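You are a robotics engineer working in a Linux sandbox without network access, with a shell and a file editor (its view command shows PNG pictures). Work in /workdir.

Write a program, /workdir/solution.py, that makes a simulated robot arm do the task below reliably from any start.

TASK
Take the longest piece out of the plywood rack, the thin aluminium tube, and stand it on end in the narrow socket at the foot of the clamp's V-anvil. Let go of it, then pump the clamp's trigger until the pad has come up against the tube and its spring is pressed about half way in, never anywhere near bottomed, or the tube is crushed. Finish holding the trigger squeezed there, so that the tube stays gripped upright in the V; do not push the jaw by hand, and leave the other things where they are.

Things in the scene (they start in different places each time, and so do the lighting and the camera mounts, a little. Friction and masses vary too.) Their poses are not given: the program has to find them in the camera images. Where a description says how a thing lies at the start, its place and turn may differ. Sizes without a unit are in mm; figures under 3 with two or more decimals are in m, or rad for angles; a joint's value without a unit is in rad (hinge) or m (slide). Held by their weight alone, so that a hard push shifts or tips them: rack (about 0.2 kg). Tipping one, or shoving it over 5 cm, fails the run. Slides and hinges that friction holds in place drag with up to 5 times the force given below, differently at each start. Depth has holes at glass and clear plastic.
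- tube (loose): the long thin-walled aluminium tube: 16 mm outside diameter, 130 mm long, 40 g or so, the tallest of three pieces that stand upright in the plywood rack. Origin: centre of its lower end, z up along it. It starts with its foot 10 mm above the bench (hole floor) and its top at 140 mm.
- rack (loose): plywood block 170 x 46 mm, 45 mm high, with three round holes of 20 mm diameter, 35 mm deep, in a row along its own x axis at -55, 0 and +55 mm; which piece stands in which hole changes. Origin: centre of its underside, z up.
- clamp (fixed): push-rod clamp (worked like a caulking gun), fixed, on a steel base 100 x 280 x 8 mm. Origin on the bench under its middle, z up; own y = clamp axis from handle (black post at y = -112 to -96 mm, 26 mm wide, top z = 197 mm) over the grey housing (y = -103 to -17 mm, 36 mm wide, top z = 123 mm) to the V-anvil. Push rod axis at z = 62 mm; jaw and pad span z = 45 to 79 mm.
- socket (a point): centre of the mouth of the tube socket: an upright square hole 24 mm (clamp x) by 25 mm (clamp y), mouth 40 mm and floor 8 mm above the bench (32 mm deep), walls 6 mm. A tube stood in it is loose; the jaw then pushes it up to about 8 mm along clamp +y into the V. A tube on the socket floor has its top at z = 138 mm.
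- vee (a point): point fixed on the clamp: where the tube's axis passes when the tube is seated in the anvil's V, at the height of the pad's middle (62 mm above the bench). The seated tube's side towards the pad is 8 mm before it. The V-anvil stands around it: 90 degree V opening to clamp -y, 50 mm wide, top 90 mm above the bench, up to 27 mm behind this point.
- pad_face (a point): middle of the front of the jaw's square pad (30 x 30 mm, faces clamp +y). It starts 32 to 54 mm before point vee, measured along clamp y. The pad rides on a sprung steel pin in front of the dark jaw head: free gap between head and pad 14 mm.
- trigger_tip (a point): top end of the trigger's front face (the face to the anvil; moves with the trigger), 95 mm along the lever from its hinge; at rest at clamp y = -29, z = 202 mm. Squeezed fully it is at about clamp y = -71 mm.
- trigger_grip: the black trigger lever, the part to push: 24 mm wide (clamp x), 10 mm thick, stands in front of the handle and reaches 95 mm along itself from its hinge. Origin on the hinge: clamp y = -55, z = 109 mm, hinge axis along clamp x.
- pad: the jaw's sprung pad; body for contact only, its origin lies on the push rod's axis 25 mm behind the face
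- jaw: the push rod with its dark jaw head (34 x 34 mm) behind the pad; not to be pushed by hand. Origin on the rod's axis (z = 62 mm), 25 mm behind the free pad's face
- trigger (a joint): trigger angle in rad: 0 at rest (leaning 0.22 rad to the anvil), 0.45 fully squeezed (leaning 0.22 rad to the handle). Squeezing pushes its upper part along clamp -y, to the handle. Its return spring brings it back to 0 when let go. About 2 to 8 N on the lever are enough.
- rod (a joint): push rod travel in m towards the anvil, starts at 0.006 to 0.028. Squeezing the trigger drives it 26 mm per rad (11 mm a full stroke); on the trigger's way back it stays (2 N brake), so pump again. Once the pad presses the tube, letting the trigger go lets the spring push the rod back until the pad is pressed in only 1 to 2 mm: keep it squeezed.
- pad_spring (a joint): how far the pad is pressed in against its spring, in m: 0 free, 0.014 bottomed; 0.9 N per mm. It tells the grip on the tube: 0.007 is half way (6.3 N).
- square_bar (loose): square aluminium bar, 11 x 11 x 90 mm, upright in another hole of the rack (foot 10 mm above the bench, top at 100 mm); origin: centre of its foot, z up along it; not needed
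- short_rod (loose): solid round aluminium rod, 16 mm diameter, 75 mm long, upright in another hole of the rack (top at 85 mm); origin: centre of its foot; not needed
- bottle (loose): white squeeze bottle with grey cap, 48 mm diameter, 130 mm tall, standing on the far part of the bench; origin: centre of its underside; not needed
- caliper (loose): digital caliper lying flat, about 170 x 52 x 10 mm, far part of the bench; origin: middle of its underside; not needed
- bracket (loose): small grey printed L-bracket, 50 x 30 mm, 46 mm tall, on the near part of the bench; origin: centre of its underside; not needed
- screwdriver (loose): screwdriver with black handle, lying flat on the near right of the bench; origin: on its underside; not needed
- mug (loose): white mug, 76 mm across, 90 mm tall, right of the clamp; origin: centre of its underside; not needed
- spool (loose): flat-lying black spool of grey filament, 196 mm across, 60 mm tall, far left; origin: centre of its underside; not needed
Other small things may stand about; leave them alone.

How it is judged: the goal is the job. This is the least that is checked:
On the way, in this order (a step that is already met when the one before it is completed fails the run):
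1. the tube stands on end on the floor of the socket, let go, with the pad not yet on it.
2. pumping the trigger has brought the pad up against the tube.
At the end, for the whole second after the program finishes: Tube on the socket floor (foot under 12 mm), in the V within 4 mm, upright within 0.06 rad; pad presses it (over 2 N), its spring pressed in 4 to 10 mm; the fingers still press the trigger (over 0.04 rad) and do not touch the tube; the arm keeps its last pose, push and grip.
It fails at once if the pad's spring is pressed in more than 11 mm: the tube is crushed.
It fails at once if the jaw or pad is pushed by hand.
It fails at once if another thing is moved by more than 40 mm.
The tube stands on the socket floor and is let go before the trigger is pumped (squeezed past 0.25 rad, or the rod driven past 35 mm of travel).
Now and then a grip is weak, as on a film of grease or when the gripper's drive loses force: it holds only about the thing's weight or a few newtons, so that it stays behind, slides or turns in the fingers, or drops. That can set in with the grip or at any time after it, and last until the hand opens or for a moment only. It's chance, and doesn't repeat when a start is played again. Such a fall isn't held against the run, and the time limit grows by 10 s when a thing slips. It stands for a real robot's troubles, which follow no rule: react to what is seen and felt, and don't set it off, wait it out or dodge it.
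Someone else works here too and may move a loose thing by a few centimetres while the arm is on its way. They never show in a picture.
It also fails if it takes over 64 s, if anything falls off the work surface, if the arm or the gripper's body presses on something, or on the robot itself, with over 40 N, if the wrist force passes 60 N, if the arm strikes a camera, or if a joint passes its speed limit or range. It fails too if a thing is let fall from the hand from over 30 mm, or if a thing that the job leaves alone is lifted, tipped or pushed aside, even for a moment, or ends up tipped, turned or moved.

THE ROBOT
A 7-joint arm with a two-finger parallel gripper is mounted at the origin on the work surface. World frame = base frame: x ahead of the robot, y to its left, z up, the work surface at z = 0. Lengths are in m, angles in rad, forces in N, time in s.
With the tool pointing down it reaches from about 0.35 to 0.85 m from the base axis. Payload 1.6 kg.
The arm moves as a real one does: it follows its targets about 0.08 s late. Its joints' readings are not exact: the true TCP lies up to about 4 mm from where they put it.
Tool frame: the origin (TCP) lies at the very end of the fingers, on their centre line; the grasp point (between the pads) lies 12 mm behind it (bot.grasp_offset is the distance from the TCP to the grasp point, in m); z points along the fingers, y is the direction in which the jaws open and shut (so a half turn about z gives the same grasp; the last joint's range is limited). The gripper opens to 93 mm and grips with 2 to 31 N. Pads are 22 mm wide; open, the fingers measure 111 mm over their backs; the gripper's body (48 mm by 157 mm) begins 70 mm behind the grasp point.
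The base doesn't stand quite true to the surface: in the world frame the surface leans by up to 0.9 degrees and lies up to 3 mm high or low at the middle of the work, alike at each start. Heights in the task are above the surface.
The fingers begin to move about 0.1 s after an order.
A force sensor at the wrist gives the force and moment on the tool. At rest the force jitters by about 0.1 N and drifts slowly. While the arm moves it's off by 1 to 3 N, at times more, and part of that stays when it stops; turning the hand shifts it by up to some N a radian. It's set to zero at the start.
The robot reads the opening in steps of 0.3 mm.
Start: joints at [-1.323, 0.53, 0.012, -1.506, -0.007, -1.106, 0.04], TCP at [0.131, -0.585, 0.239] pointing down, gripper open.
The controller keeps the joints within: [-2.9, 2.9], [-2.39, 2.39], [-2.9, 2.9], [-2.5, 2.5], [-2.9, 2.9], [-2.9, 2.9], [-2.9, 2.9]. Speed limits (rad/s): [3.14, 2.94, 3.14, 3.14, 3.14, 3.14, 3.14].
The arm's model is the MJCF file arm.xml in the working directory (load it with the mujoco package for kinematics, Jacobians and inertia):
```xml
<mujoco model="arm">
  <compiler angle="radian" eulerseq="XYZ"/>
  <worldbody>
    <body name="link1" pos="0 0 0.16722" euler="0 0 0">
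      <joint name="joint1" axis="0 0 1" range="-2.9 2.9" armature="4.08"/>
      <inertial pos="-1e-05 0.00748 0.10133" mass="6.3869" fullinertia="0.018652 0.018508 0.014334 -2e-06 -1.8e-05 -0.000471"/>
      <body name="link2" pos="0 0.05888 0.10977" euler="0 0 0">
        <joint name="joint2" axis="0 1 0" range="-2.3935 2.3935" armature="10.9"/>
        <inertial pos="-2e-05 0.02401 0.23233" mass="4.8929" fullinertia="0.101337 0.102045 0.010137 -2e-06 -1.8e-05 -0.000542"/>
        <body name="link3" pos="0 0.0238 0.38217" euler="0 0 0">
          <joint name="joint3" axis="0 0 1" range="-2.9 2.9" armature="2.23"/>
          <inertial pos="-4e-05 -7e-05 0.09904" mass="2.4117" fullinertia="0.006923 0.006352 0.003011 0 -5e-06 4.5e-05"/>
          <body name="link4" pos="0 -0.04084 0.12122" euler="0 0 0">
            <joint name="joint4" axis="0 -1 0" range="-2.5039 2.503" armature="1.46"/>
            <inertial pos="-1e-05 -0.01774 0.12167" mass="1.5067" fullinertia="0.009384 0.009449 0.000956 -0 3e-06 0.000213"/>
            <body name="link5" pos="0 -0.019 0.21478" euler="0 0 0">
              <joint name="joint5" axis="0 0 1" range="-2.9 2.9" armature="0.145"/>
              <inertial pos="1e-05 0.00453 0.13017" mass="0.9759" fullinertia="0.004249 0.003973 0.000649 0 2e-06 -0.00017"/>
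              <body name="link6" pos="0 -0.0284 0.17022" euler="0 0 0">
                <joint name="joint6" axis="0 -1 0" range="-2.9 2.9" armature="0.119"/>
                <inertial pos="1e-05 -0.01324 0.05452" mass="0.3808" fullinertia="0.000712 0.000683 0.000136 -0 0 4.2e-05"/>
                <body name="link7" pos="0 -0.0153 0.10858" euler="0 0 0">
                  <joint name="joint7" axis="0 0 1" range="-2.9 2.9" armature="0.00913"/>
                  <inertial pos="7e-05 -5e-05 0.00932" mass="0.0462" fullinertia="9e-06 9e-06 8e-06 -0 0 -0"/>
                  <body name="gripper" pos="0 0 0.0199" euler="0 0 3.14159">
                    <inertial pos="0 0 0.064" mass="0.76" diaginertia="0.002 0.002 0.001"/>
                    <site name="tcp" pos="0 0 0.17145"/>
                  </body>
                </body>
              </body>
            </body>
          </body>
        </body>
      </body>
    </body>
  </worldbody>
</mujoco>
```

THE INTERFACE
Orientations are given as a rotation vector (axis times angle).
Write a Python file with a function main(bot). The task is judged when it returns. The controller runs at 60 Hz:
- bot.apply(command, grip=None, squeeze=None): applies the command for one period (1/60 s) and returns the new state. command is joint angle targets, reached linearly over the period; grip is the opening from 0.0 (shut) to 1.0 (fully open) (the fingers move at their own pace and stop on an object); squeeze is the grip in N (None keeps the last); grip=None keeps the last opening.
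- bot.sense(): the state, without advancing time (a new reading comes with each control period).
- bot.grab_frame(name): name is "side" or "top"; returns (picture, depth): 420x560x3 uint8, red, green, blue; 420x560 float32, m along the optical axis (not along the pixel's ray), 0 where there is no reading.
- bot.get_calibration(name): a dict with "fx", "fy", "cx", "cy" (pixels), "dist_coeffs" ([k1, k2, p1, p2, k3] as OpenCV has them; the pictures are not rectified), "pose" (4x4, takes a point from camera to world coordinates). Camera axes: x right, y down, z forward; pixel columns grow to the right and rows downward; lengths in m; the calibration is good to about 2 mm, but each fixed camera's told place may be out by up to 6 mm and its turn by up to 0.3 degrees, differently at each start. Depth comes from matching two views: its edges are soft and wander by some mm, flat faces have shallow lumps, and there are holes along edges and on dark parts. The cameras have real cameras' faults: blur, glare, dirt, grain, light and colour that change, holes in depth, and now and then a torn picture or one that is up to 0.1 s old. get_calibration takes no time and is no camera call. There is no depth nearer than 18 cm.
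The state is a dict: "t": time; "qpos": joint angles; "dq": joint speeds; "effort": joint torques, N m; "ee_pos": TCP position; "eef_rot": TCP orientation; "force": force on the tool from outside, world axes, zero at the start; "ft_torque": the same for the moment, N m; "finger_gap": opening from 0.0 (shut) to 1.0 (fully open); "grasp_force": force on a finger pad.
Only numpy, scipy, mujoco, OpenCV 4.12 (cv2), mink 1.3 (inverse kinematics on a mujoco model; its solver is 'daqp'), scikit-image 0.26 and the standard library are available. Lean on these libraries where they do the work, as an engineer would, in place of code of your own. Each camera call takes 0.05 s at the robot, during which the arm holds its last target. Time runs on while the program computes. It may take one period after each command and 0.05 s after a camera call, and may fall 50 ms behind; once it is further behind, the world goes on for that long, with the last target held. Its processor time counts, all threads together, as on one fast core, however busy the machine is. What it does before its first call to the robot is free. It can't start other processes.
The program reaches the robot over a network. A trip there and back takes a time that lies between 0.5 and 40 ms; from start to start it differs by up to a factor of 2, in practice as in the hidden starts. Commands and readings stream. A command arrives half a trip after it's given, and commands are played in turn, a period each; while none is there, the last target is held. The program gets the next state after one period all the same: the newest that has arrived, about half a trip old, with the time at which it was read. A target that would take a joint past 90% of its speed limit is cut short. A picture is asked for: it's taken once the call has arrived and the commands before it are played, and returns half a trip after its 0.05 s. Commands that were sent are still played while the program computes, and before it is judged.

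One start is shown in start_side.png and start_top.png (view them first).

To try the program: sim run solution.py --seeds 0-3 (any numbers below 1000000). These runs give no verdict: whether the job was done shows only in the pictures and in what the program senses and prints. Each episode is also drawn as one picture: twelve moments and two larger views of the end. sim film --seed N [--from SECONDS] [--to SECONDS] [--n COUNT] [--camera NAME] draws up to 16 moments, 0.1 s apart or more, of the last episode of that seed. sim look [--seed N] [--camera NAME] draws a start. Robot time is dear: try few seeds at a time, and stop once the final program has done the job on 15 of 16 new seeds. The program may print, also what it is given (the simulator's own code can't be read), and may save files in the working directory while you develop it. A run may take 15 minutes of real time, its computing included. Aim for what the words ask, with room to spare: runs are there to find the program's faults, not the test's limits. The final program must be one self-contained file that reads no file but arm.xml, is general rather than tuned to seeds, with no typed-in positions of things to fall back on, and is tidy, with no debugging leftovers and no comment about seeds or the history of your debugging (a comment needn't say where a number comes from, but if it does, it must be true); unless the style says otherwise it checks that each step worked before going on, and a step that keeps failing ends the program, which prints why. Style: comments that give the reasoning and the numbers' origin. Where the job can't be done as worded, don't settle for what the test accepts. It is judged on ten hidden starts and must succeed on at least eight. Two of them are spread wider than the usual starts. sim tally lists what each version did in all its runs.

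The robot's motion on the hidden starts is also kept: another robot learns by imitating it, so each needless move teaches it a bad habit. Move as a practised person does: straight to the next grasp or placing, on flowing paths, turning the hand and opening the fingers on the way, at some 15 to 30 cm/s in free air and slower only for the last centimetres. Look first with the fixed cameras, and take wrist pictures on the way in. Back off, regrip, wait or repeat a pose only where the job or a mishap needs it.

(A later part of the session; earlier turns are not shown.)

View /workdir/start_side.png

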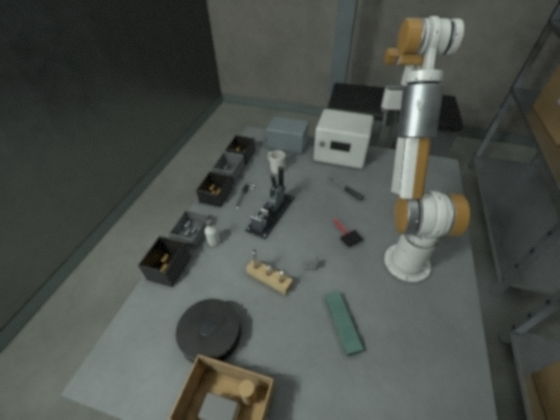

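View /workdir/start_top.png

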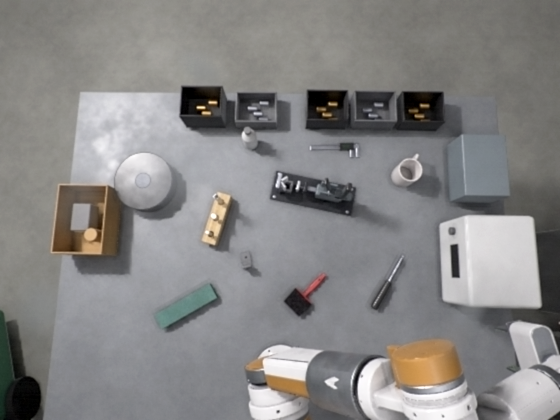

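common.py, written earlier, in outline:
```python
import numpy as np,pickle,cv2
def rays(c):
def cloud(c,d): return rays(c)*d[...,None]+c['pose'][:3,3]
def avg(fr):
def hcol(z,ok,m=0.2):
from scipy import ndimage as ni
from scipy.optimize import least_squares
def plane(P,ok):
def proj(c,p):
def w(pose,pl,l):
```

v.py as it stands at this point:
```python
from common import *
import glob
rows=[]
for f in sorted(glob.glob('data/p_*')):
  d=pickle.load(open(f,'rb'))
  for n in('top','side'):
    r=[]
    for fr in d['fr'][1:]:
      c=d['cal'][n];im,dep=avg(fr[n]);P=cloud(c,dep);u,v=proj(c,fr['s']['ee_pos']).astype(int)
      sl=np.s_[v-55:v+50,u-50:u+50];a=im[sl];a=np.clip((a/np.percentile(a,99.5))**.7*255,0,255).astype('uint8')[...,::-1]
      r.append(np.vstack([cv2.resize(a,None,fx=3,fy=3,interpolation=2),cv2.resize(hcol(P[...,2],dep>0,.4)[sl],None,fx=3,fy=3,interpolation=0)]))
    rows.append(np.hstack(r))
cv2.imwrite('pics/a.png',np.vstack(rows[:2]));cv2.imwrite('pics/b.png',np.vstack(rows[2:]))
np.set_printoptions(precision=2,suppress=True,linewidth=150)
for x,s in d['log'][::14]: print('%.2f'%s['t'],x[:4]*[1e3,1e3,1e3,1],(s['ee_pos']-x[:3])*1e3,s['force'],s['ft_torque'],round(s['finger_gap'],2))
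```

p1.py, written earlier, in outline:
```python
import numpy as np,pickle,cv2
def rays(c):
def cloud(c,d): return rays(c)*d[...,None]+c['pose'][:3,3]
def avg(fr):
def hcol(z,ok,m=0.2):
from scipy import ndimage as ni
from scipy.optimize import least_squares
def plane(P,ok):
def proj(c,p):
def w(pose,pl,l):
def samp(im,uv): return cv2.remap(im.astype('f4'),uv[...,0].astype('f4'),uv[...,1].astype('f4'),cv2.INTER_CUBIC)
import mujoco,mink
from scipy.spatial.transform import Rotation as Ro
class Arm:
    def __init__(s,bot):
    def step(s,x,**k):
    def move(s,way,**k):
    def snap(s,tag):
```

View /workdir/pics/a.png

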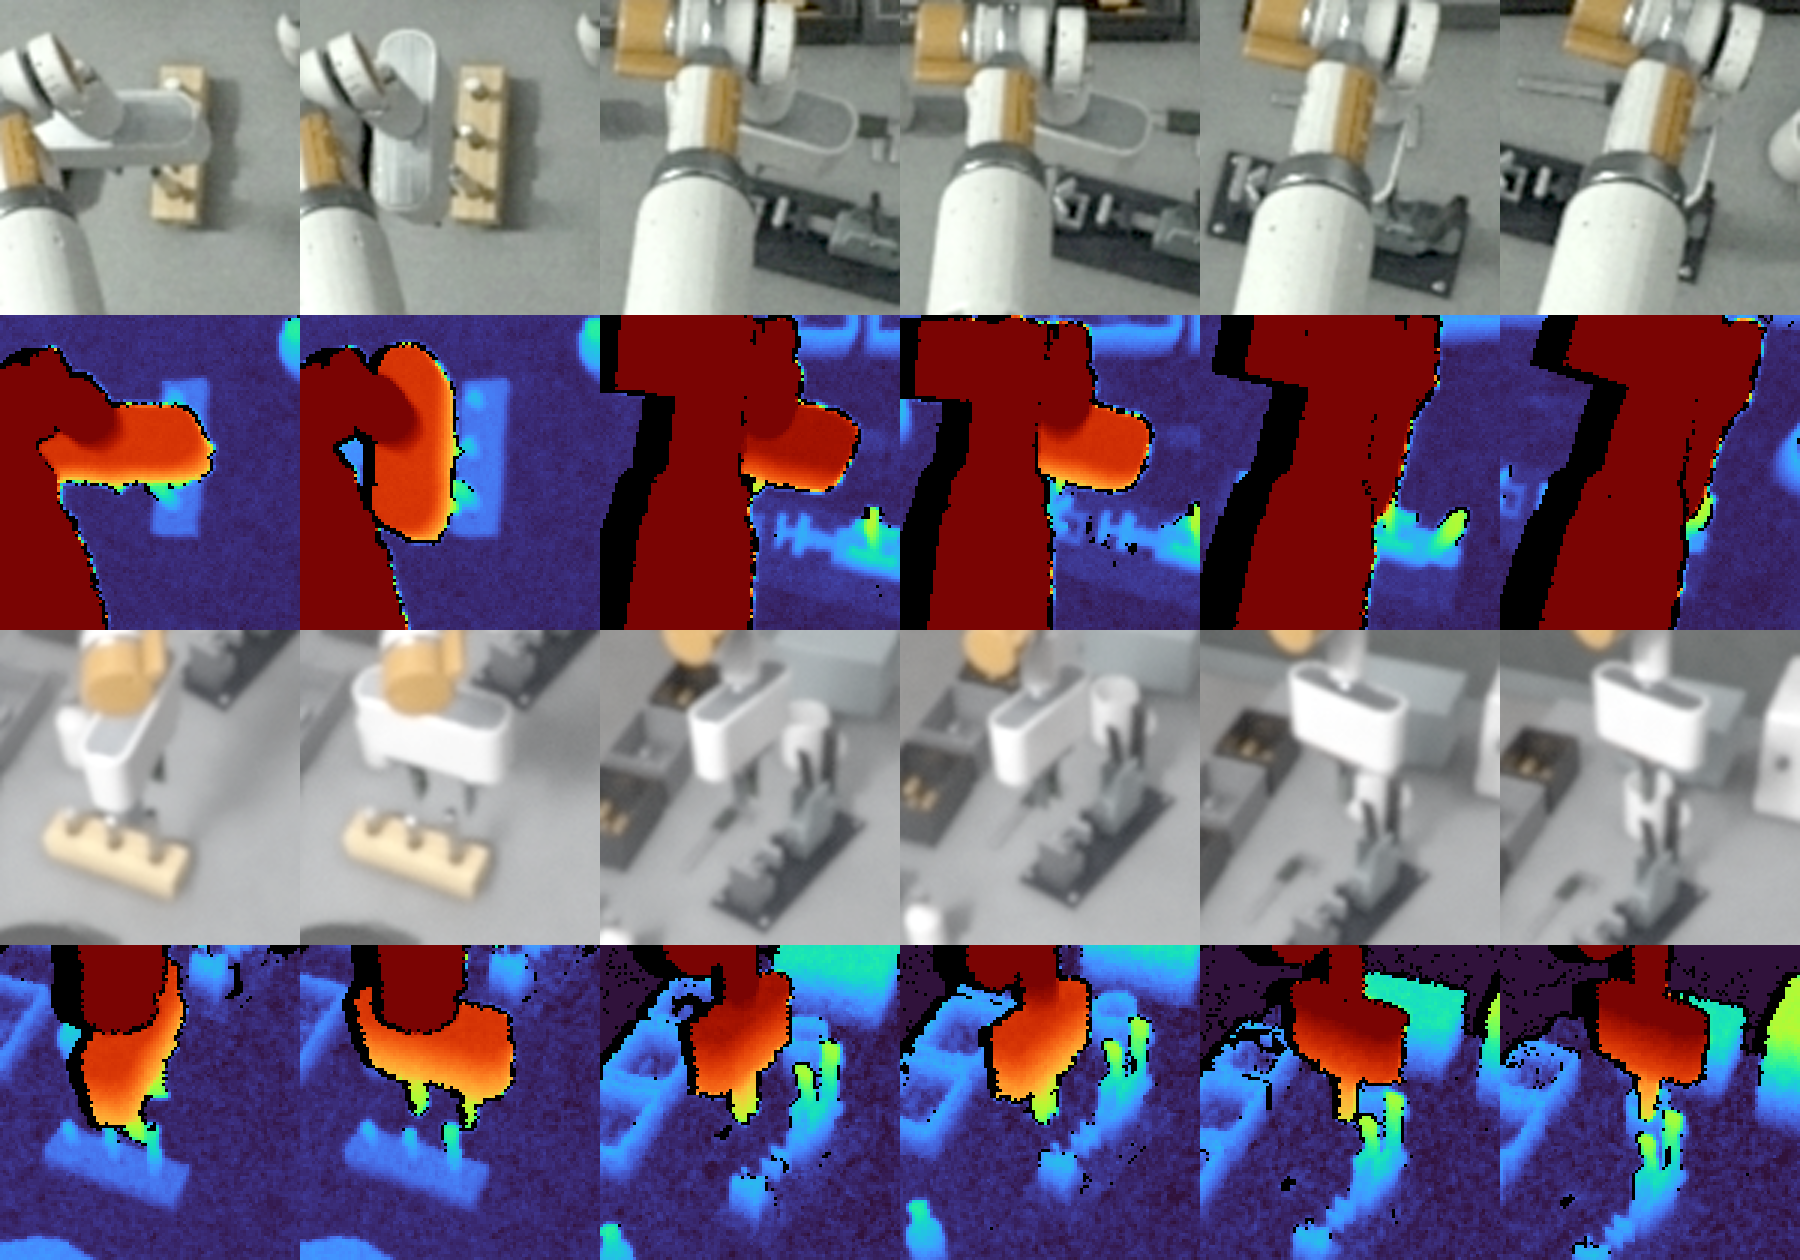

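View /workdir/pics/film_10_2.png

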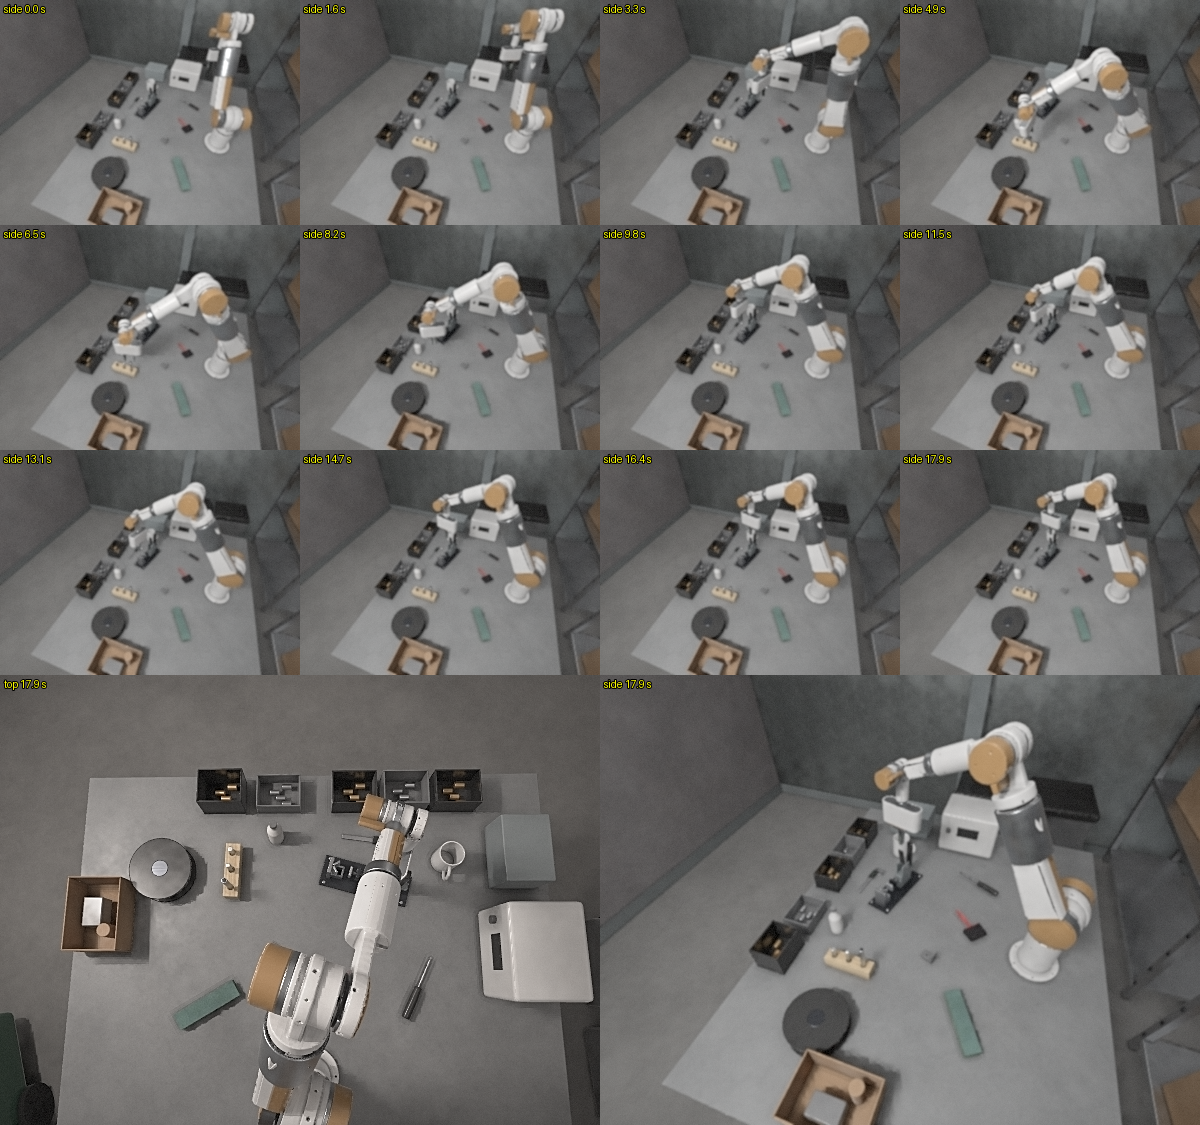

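```bash
cd /workdir; cat > v.py <<'E'
from common import *
from scipy.spatial.transform import Rotation as Ro
import glob
np.set_printoptions(precision=1,suppress=True,linewidth=150)
img=np.zeros((900,1700,3),'uint8')
def sdf(p,h=.0545,r=.024,top=.155,e=.003):
    a=np.hypot(p[:,0],np.maximum(abs(p[:,1])-h,0))-r+e;b=-p[:,2]-top+e
    return np.hypot(np.maximum(a,0),np.maximum(b,0))+np.minimum(np.maximum(a,b),0)-e
for f in sorted(glob.glob('data/p_*')):
  d=pickle.load(open(f,'rb'))
  for n in('top','side'):
    c=d['cal'][n];dep=d['fr'][0][n][0][1];print(plane(cloud(c,dep),dep>0)[0]*1e3)
    for fr in d['fr'][1:]:
      im,dep=fr[n][0];P=cloud(c,dep);R=Ro.from_rotvec(fr['s']['eef_rot']).as_matrix();Q=(P-fr['s']['ee_pos'])@R
      m=(dep>0)&(abs(Q[...,0])<.045)&(abs(Q[...,1])<.1)&(Q[...,2]<.01)&(Q[...,2]>-.2);q=Q[m]
      b=Q[ni.binary_erosion(m)&(Q[...,2]<-.09)&(Q[...,2]>-.168)&((abs(Q[...,1])>.035)|(Q[...,2]>-.14))]
      if len(b)<100:continue
      r=least_squares(lambda x:sdf(b-x)*1e3,np.zeros(3),loss='soft_l1');print(n,fr['tag'],len(b),R@r.x*1e3,r.fun.std().round(2))
      for a in q-r.x:
        col=(0,255,255) if n=='top' else (255,128,0)
        cv2.circle(img,(int(400+a[1]*4000),int(830+a[2]*4000)),1,col,-1);cv2.circle(img,(int(1000+a[0]*4000),int(830+a[2]*4000)),1,col,-1)
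        if -.145<a[2]<-.09:cv2.circle(img,(int(1450+a[0]*4000),int(430+a[1]*4000)),1,col,-1)
img[30::80,::4]=128;img[::4,:800:80]=128;img[::4,840:1200:80]=128;img[::4,1290::80]=128
cv2.imwrite('pics/a.png',img)
E
python v.py
cat > k.py <<'E'
import numpy as np,mujoco
from p1 import *
class B:
    def sense(s):return dict(qpos=np.array([-1.323, 0.53, 0.012, -1.506, -0.007, -1.106, 0.04]),ee_pos=np.array([.131,-.585,.238]),eef_rot=np.array([-2.452,1.9626,0]))
    def apply(s,q,**k):return None
np.set_printoptions(precision=2,suppress=True,linewidth=150)
cam=np.array([.32,0,1.27])
for cx,cy,yaw in[(.589,-.175,-.27),(.54,-.09,-.3),(.46,-.05,.3),(.62,-.05,0),(.53,-.25,.1),(.45,-.1,-.4)]:
  for sw in(0,-.3,.3,.5,.7,.9):
    a=Arm(B());u=np.array([-np.sin(yaw),np.cos(yaw)]);o=np.array([cx,cy]);a.move([(np.r_[o-u*.012,.185,yaw-np.pi/2,sw],2)])
    X=a.c.data.xpos;out=[]
    for y in(.03,.07,.11):
      T=np.r_[o+u*y,.08];r=(cam-T)/np.linalg.norm(cam-T)
      e=X[5]-a.c.data.xmat[5].reshape(3,3)[:,2]*.215;e3=X[3]+a.c.data.xmat[3].reshape(3,3)[:,2]*.121
      out.append([int(1e3*np.linalg.norm(np.cross(np.linspace(p,q,30)-T,r),axis=1).min()) for p,q in((X[3],e3),(e,e+(X[5]-e)*1.8))])
    print(cx,cy,sw,out,X[4],a.c.q)
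E
python k.py
```

View /workdir/pics/a.png

```text
[4.7 4.8 2. ]
top hoverY 248 [ 3.2  2.7 17.7] 1.16
top hoverX 240 [ 1.   2.9 16.2] 1.08
top sockY 181 [ 3.5  2.6 12.6] 0.94
top sockY 159 [ 3.4  3.  12. ] 0.98
[8.4 4.6 1.5]
side hoverY 402 [ 4.5  6.  12.8] 1.36
side hoverX 553 [ 4.4  5.7 12.8] 1.34
side sockY 404 [ 5.3  6.9 12.1] 2.05
side sockY 408 [ 5.3  7.2 11.8] 2.05
side trigX 479 [ 7.9  5.6 12.5] 2.73
side trigX2 462 [ 6.9  6.5 12.1] 2.46
[ 3.2 -0.8  4.3]
top hoverX 154 [-1.6 -1.  94.4] 1.14
[ 5.5 -1.1  3.5]
side hoverY 268 [ 1.9  4.6 13.7] 1.29
side hoverX 567 [ 0.8  4.1 13. ] 1.4
side sockY 212 [ 3.7  6.2 13.9] 1.98
side sockY 194 [ 3.5  4.9 14.4] 2.06
side trigX 538 [ 4.1  5.2 25.9] 2.94
side trigX2 516 [ 5.1  5.  47.6] 2.88
0.589 -0.175 0 [[165, 24], [163, 48], [164, 72]] [ 0.29 -0.04  0.69] [-0.27  0.61  0.   -1.52 -0.   -1.01  1.57]
0.589 -0.175 -0.3 [[179, 3], [171, 26], [165, 49]] [0.31 0.01 0.68] [-0.1   0.68 -0.3  -1.45  0.22 -1.04  1.4 ]
0.589 -0.175 0.3 [[168, 43], [172, 66], [178, 90]] [ 0.27 -0.09  0.69] [-0.47  0.57  0.3  -1.59 -0.19 -1.01  1.73]
0.589 -0.175 0.5 [[180, 52], [187, 75], [195, 99]] [ 0.26 -0.12  0.69] [-0.6   0.56  0.5  -1.64 -0.31 -1.02  1.84]
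0.589 -0.175 0.7 [[198, 60], [208, 83], [218, 106]] [ 0.25 -0.16  0.69] [-0.73  0.57  0.7  -1.68 -0.42 -1.04  1.94]
0.589 -0.175 0.9 [[222, 66], [235, 88], [247, 110]] [ 0.25 -0.2   0.67] [-0.86  0.6   0.9  -1.72 -0.52 -1.08  2.05]
0.54 -0.09 0 [[187, 8], [186, 32], [187, 56]] [0.24 0.01 0.72] [-0.15  0.5   0.   -1.73 -0.   -0.92  1.72]
0.54 -0.09 -0.3 [[202, 7], [196, 16], [192, 40]] [0.26 0.06 0.71] [ 0.05  0.57 -0.3  -1.66  0.2  -0.94  1.55]
0.54 -0.09 0.3 [[185, 21], [188, 44], [193, 67]] [ 0.23 -0.04  0.72] [-0.36  0.46  0.3  -1.8  -0.17 -0.91  1.88]
0.54 -0.09 0.5 [[190, 27], [196, 50], [203, 72]] [ 0.23 -0.07  0.72] [-0.51  0.45  0.5  -1.84 -0.26 -0.92  1.98]
0.54 -0.09 0.7 [[200, 33], [208, 54], [218, 76]] [ 0.22 -0.11  0.72] [-0.65  0.45  0.7  -1.88 -0.36 -0.94  2.09]
0.54 -0.09 0.9 [[216, 38], [226, 57], [238, 78]] [ 0.22 -0.14  0.71] [-0.79  0.47  0.9  -1.92 -0.45 -0.96  2.19]
0.46 -0.05 0 [[201, 1], [190, 21], [181, 43]] [0.19 0.03 0.75] [-0.09  0.37  0.   -1.94 -0.   -0.83  1.18]
0.46 -0.05 -0.3 [[213, 13], [199, 7], [186, 27]] [0.2  0.07 0.74] [ 0.14  0.44 -0.3  -1.87  0.17 -0.85  1.02]
0.46 -0.05 0.3 [[197, 8], [190, 31], [184, 54]] [ 0.18 -0.01  0.75] [-0.32  0.33  0.3  -2.01 -0.13 -0.82  1.32]
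0.46 -0.05 0.5 [[198, 13], [193, 37], [189, 61]] [ 0.18 -0.04  0.75] [-0.48  0.32  0.5  -2.05 -0.21 -0.82  1.41]
0.46 -0.05 0.7 [[202, 17], [199, 42], [197, 66]] [ 0.18 -0.06  0.75] [-0.63  0.31  0.7  -2.09 -0.27 -0.83  1.5 ]
0.46 -0.05 0.9 [[209, 21], [208, 46], [209, 71]] [ 0.17 -0.09  0.74] [-0.78  0.32  0.9  -2.12 -0.34 -0.85  1.59]
0.62 -0.05 0 [[178, 1], [172, 22], [167, 45]] [0.3  0.02 0.69] [-0.07  0.62  0.   -1.49 -0.   -1.02  1.5 ]
0.62 -0.05 -0.3 [[201, 23], [189, 2], [179, 22]] [0.31 0.08 0.67] [ 0.11  0.7  -0.3  -1.42  0.22 -1.06  1.34]
0.62 -0.05 0.3 [[170, 17], [169, 41], [170, 65]] [ 0.29 -0.03  0.69] [-0.26  0.59  0.3  -1.57 -0.19 -1.02  1.67]
0.62 -0.05 0.5 [[174, 28], [177, 52], [181, 76]] [ 0.29 -0.07  0.69] [-0.39  0.58  0.5  -1.61 -0.31 -1.03  1.77]
0.62 -0.05 0.7 [[185, 38], [192, 61], [199, 85]] [ 0.29 -0.1   0.68] [-0.52  0.59  0.7  -1.66 -0.42 -1.05  1.88]
0.62 -0.05 0.9 [[205, 47], [214, 69], [224, 92]] [ 0.29 -0.14  0.67] [-0.65  0.61  0.9  -1.7  -0.53 -1.09  1.99]
0.53 -0.25 0 [[148, 40], [140, 61], [134, 82]] [ 0.27 -0.07  0.7 ] [-0.42  0.57  0.   -1.59 -0.   -0.98  1.05]
0.53 -0.25 -0.3 [[156, 16], [142, 34], [129, 52]] [ 0.29 -0.03  0.69] [-0.24  0.64 -0.3  -1.52  0.21 -1.01  0.88]
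0.53 -0.25 0.3 [[159, 59], [157, 82], [156, 105]] [ 0.24 -0.12  0.7 ] [-0.62  0.53  0.3  -1.66 -0.18 -0.97  1.21]
0.53 -0.25 0.5 [[175, 69], [176, 93], [178, 117]] [ 0.23 -0.15  0.7 ] [-0.76  0.52  0.5  -1.71 -0.29 -0.98  1.32]
0.53 -0.25 0.7 [[197, 77], [200, 102], [205, 127]] [ 0.21 -0.19  0.7 ] [-0.9   0.53  0.7  -1.75 -0.4  -1.    1.42]
0.53 -0.25 0.9 [[224, 83], [229, 108], [237, 134]] [ 0.2  -0.22  0.69] [-1.03  0.56  0.9  -1.79 -0.5  -1.04  1.53]
0.45 -0.1 0 [[205, 13], [206, 38], [208, 62]] [0.18 0.01 0.75] [-0.2   0.36  0.   -1.96 -0.   -0.82  1.77]
0.45 -0.1 -0.3 [[212, 5], [209, 29], [208, 54]] [0.2  0.05 0.74] [ 0.03  0.43 -0.3  -1.9   0.17 -0.84  1.61]
0.45 -0.1 0.3 [[205, 19], [209, 43], [215, 67]] [ 0.17 -0.03  0.75] [-0.43  0.32  0.3  -2.03 -0.13 -0.81  1.91]
0.45 -0.1 0.5 [[209, 22], [215, 45], [222, 68]] [ 0.17 -0.06  0.75] [-0.59  0.3   0.5  -2.07 -0.2  -0.82  2.  ]
0.45 -0.1 0.7 [[215, 24], [222, 46], [231, 68]] [ 0.16 -0.08  0.75] [-0.75  0.3   0.7  -2.11 -0.26 -0.82  2.08]
0.45 -0.1 0.9 [[224, 26], [233, 46], [243, 68]] [ 0.16 -0.11  0.75] [-0.9   0.3   0.9  -2.14 -0.32 -0.83  2.17]
```

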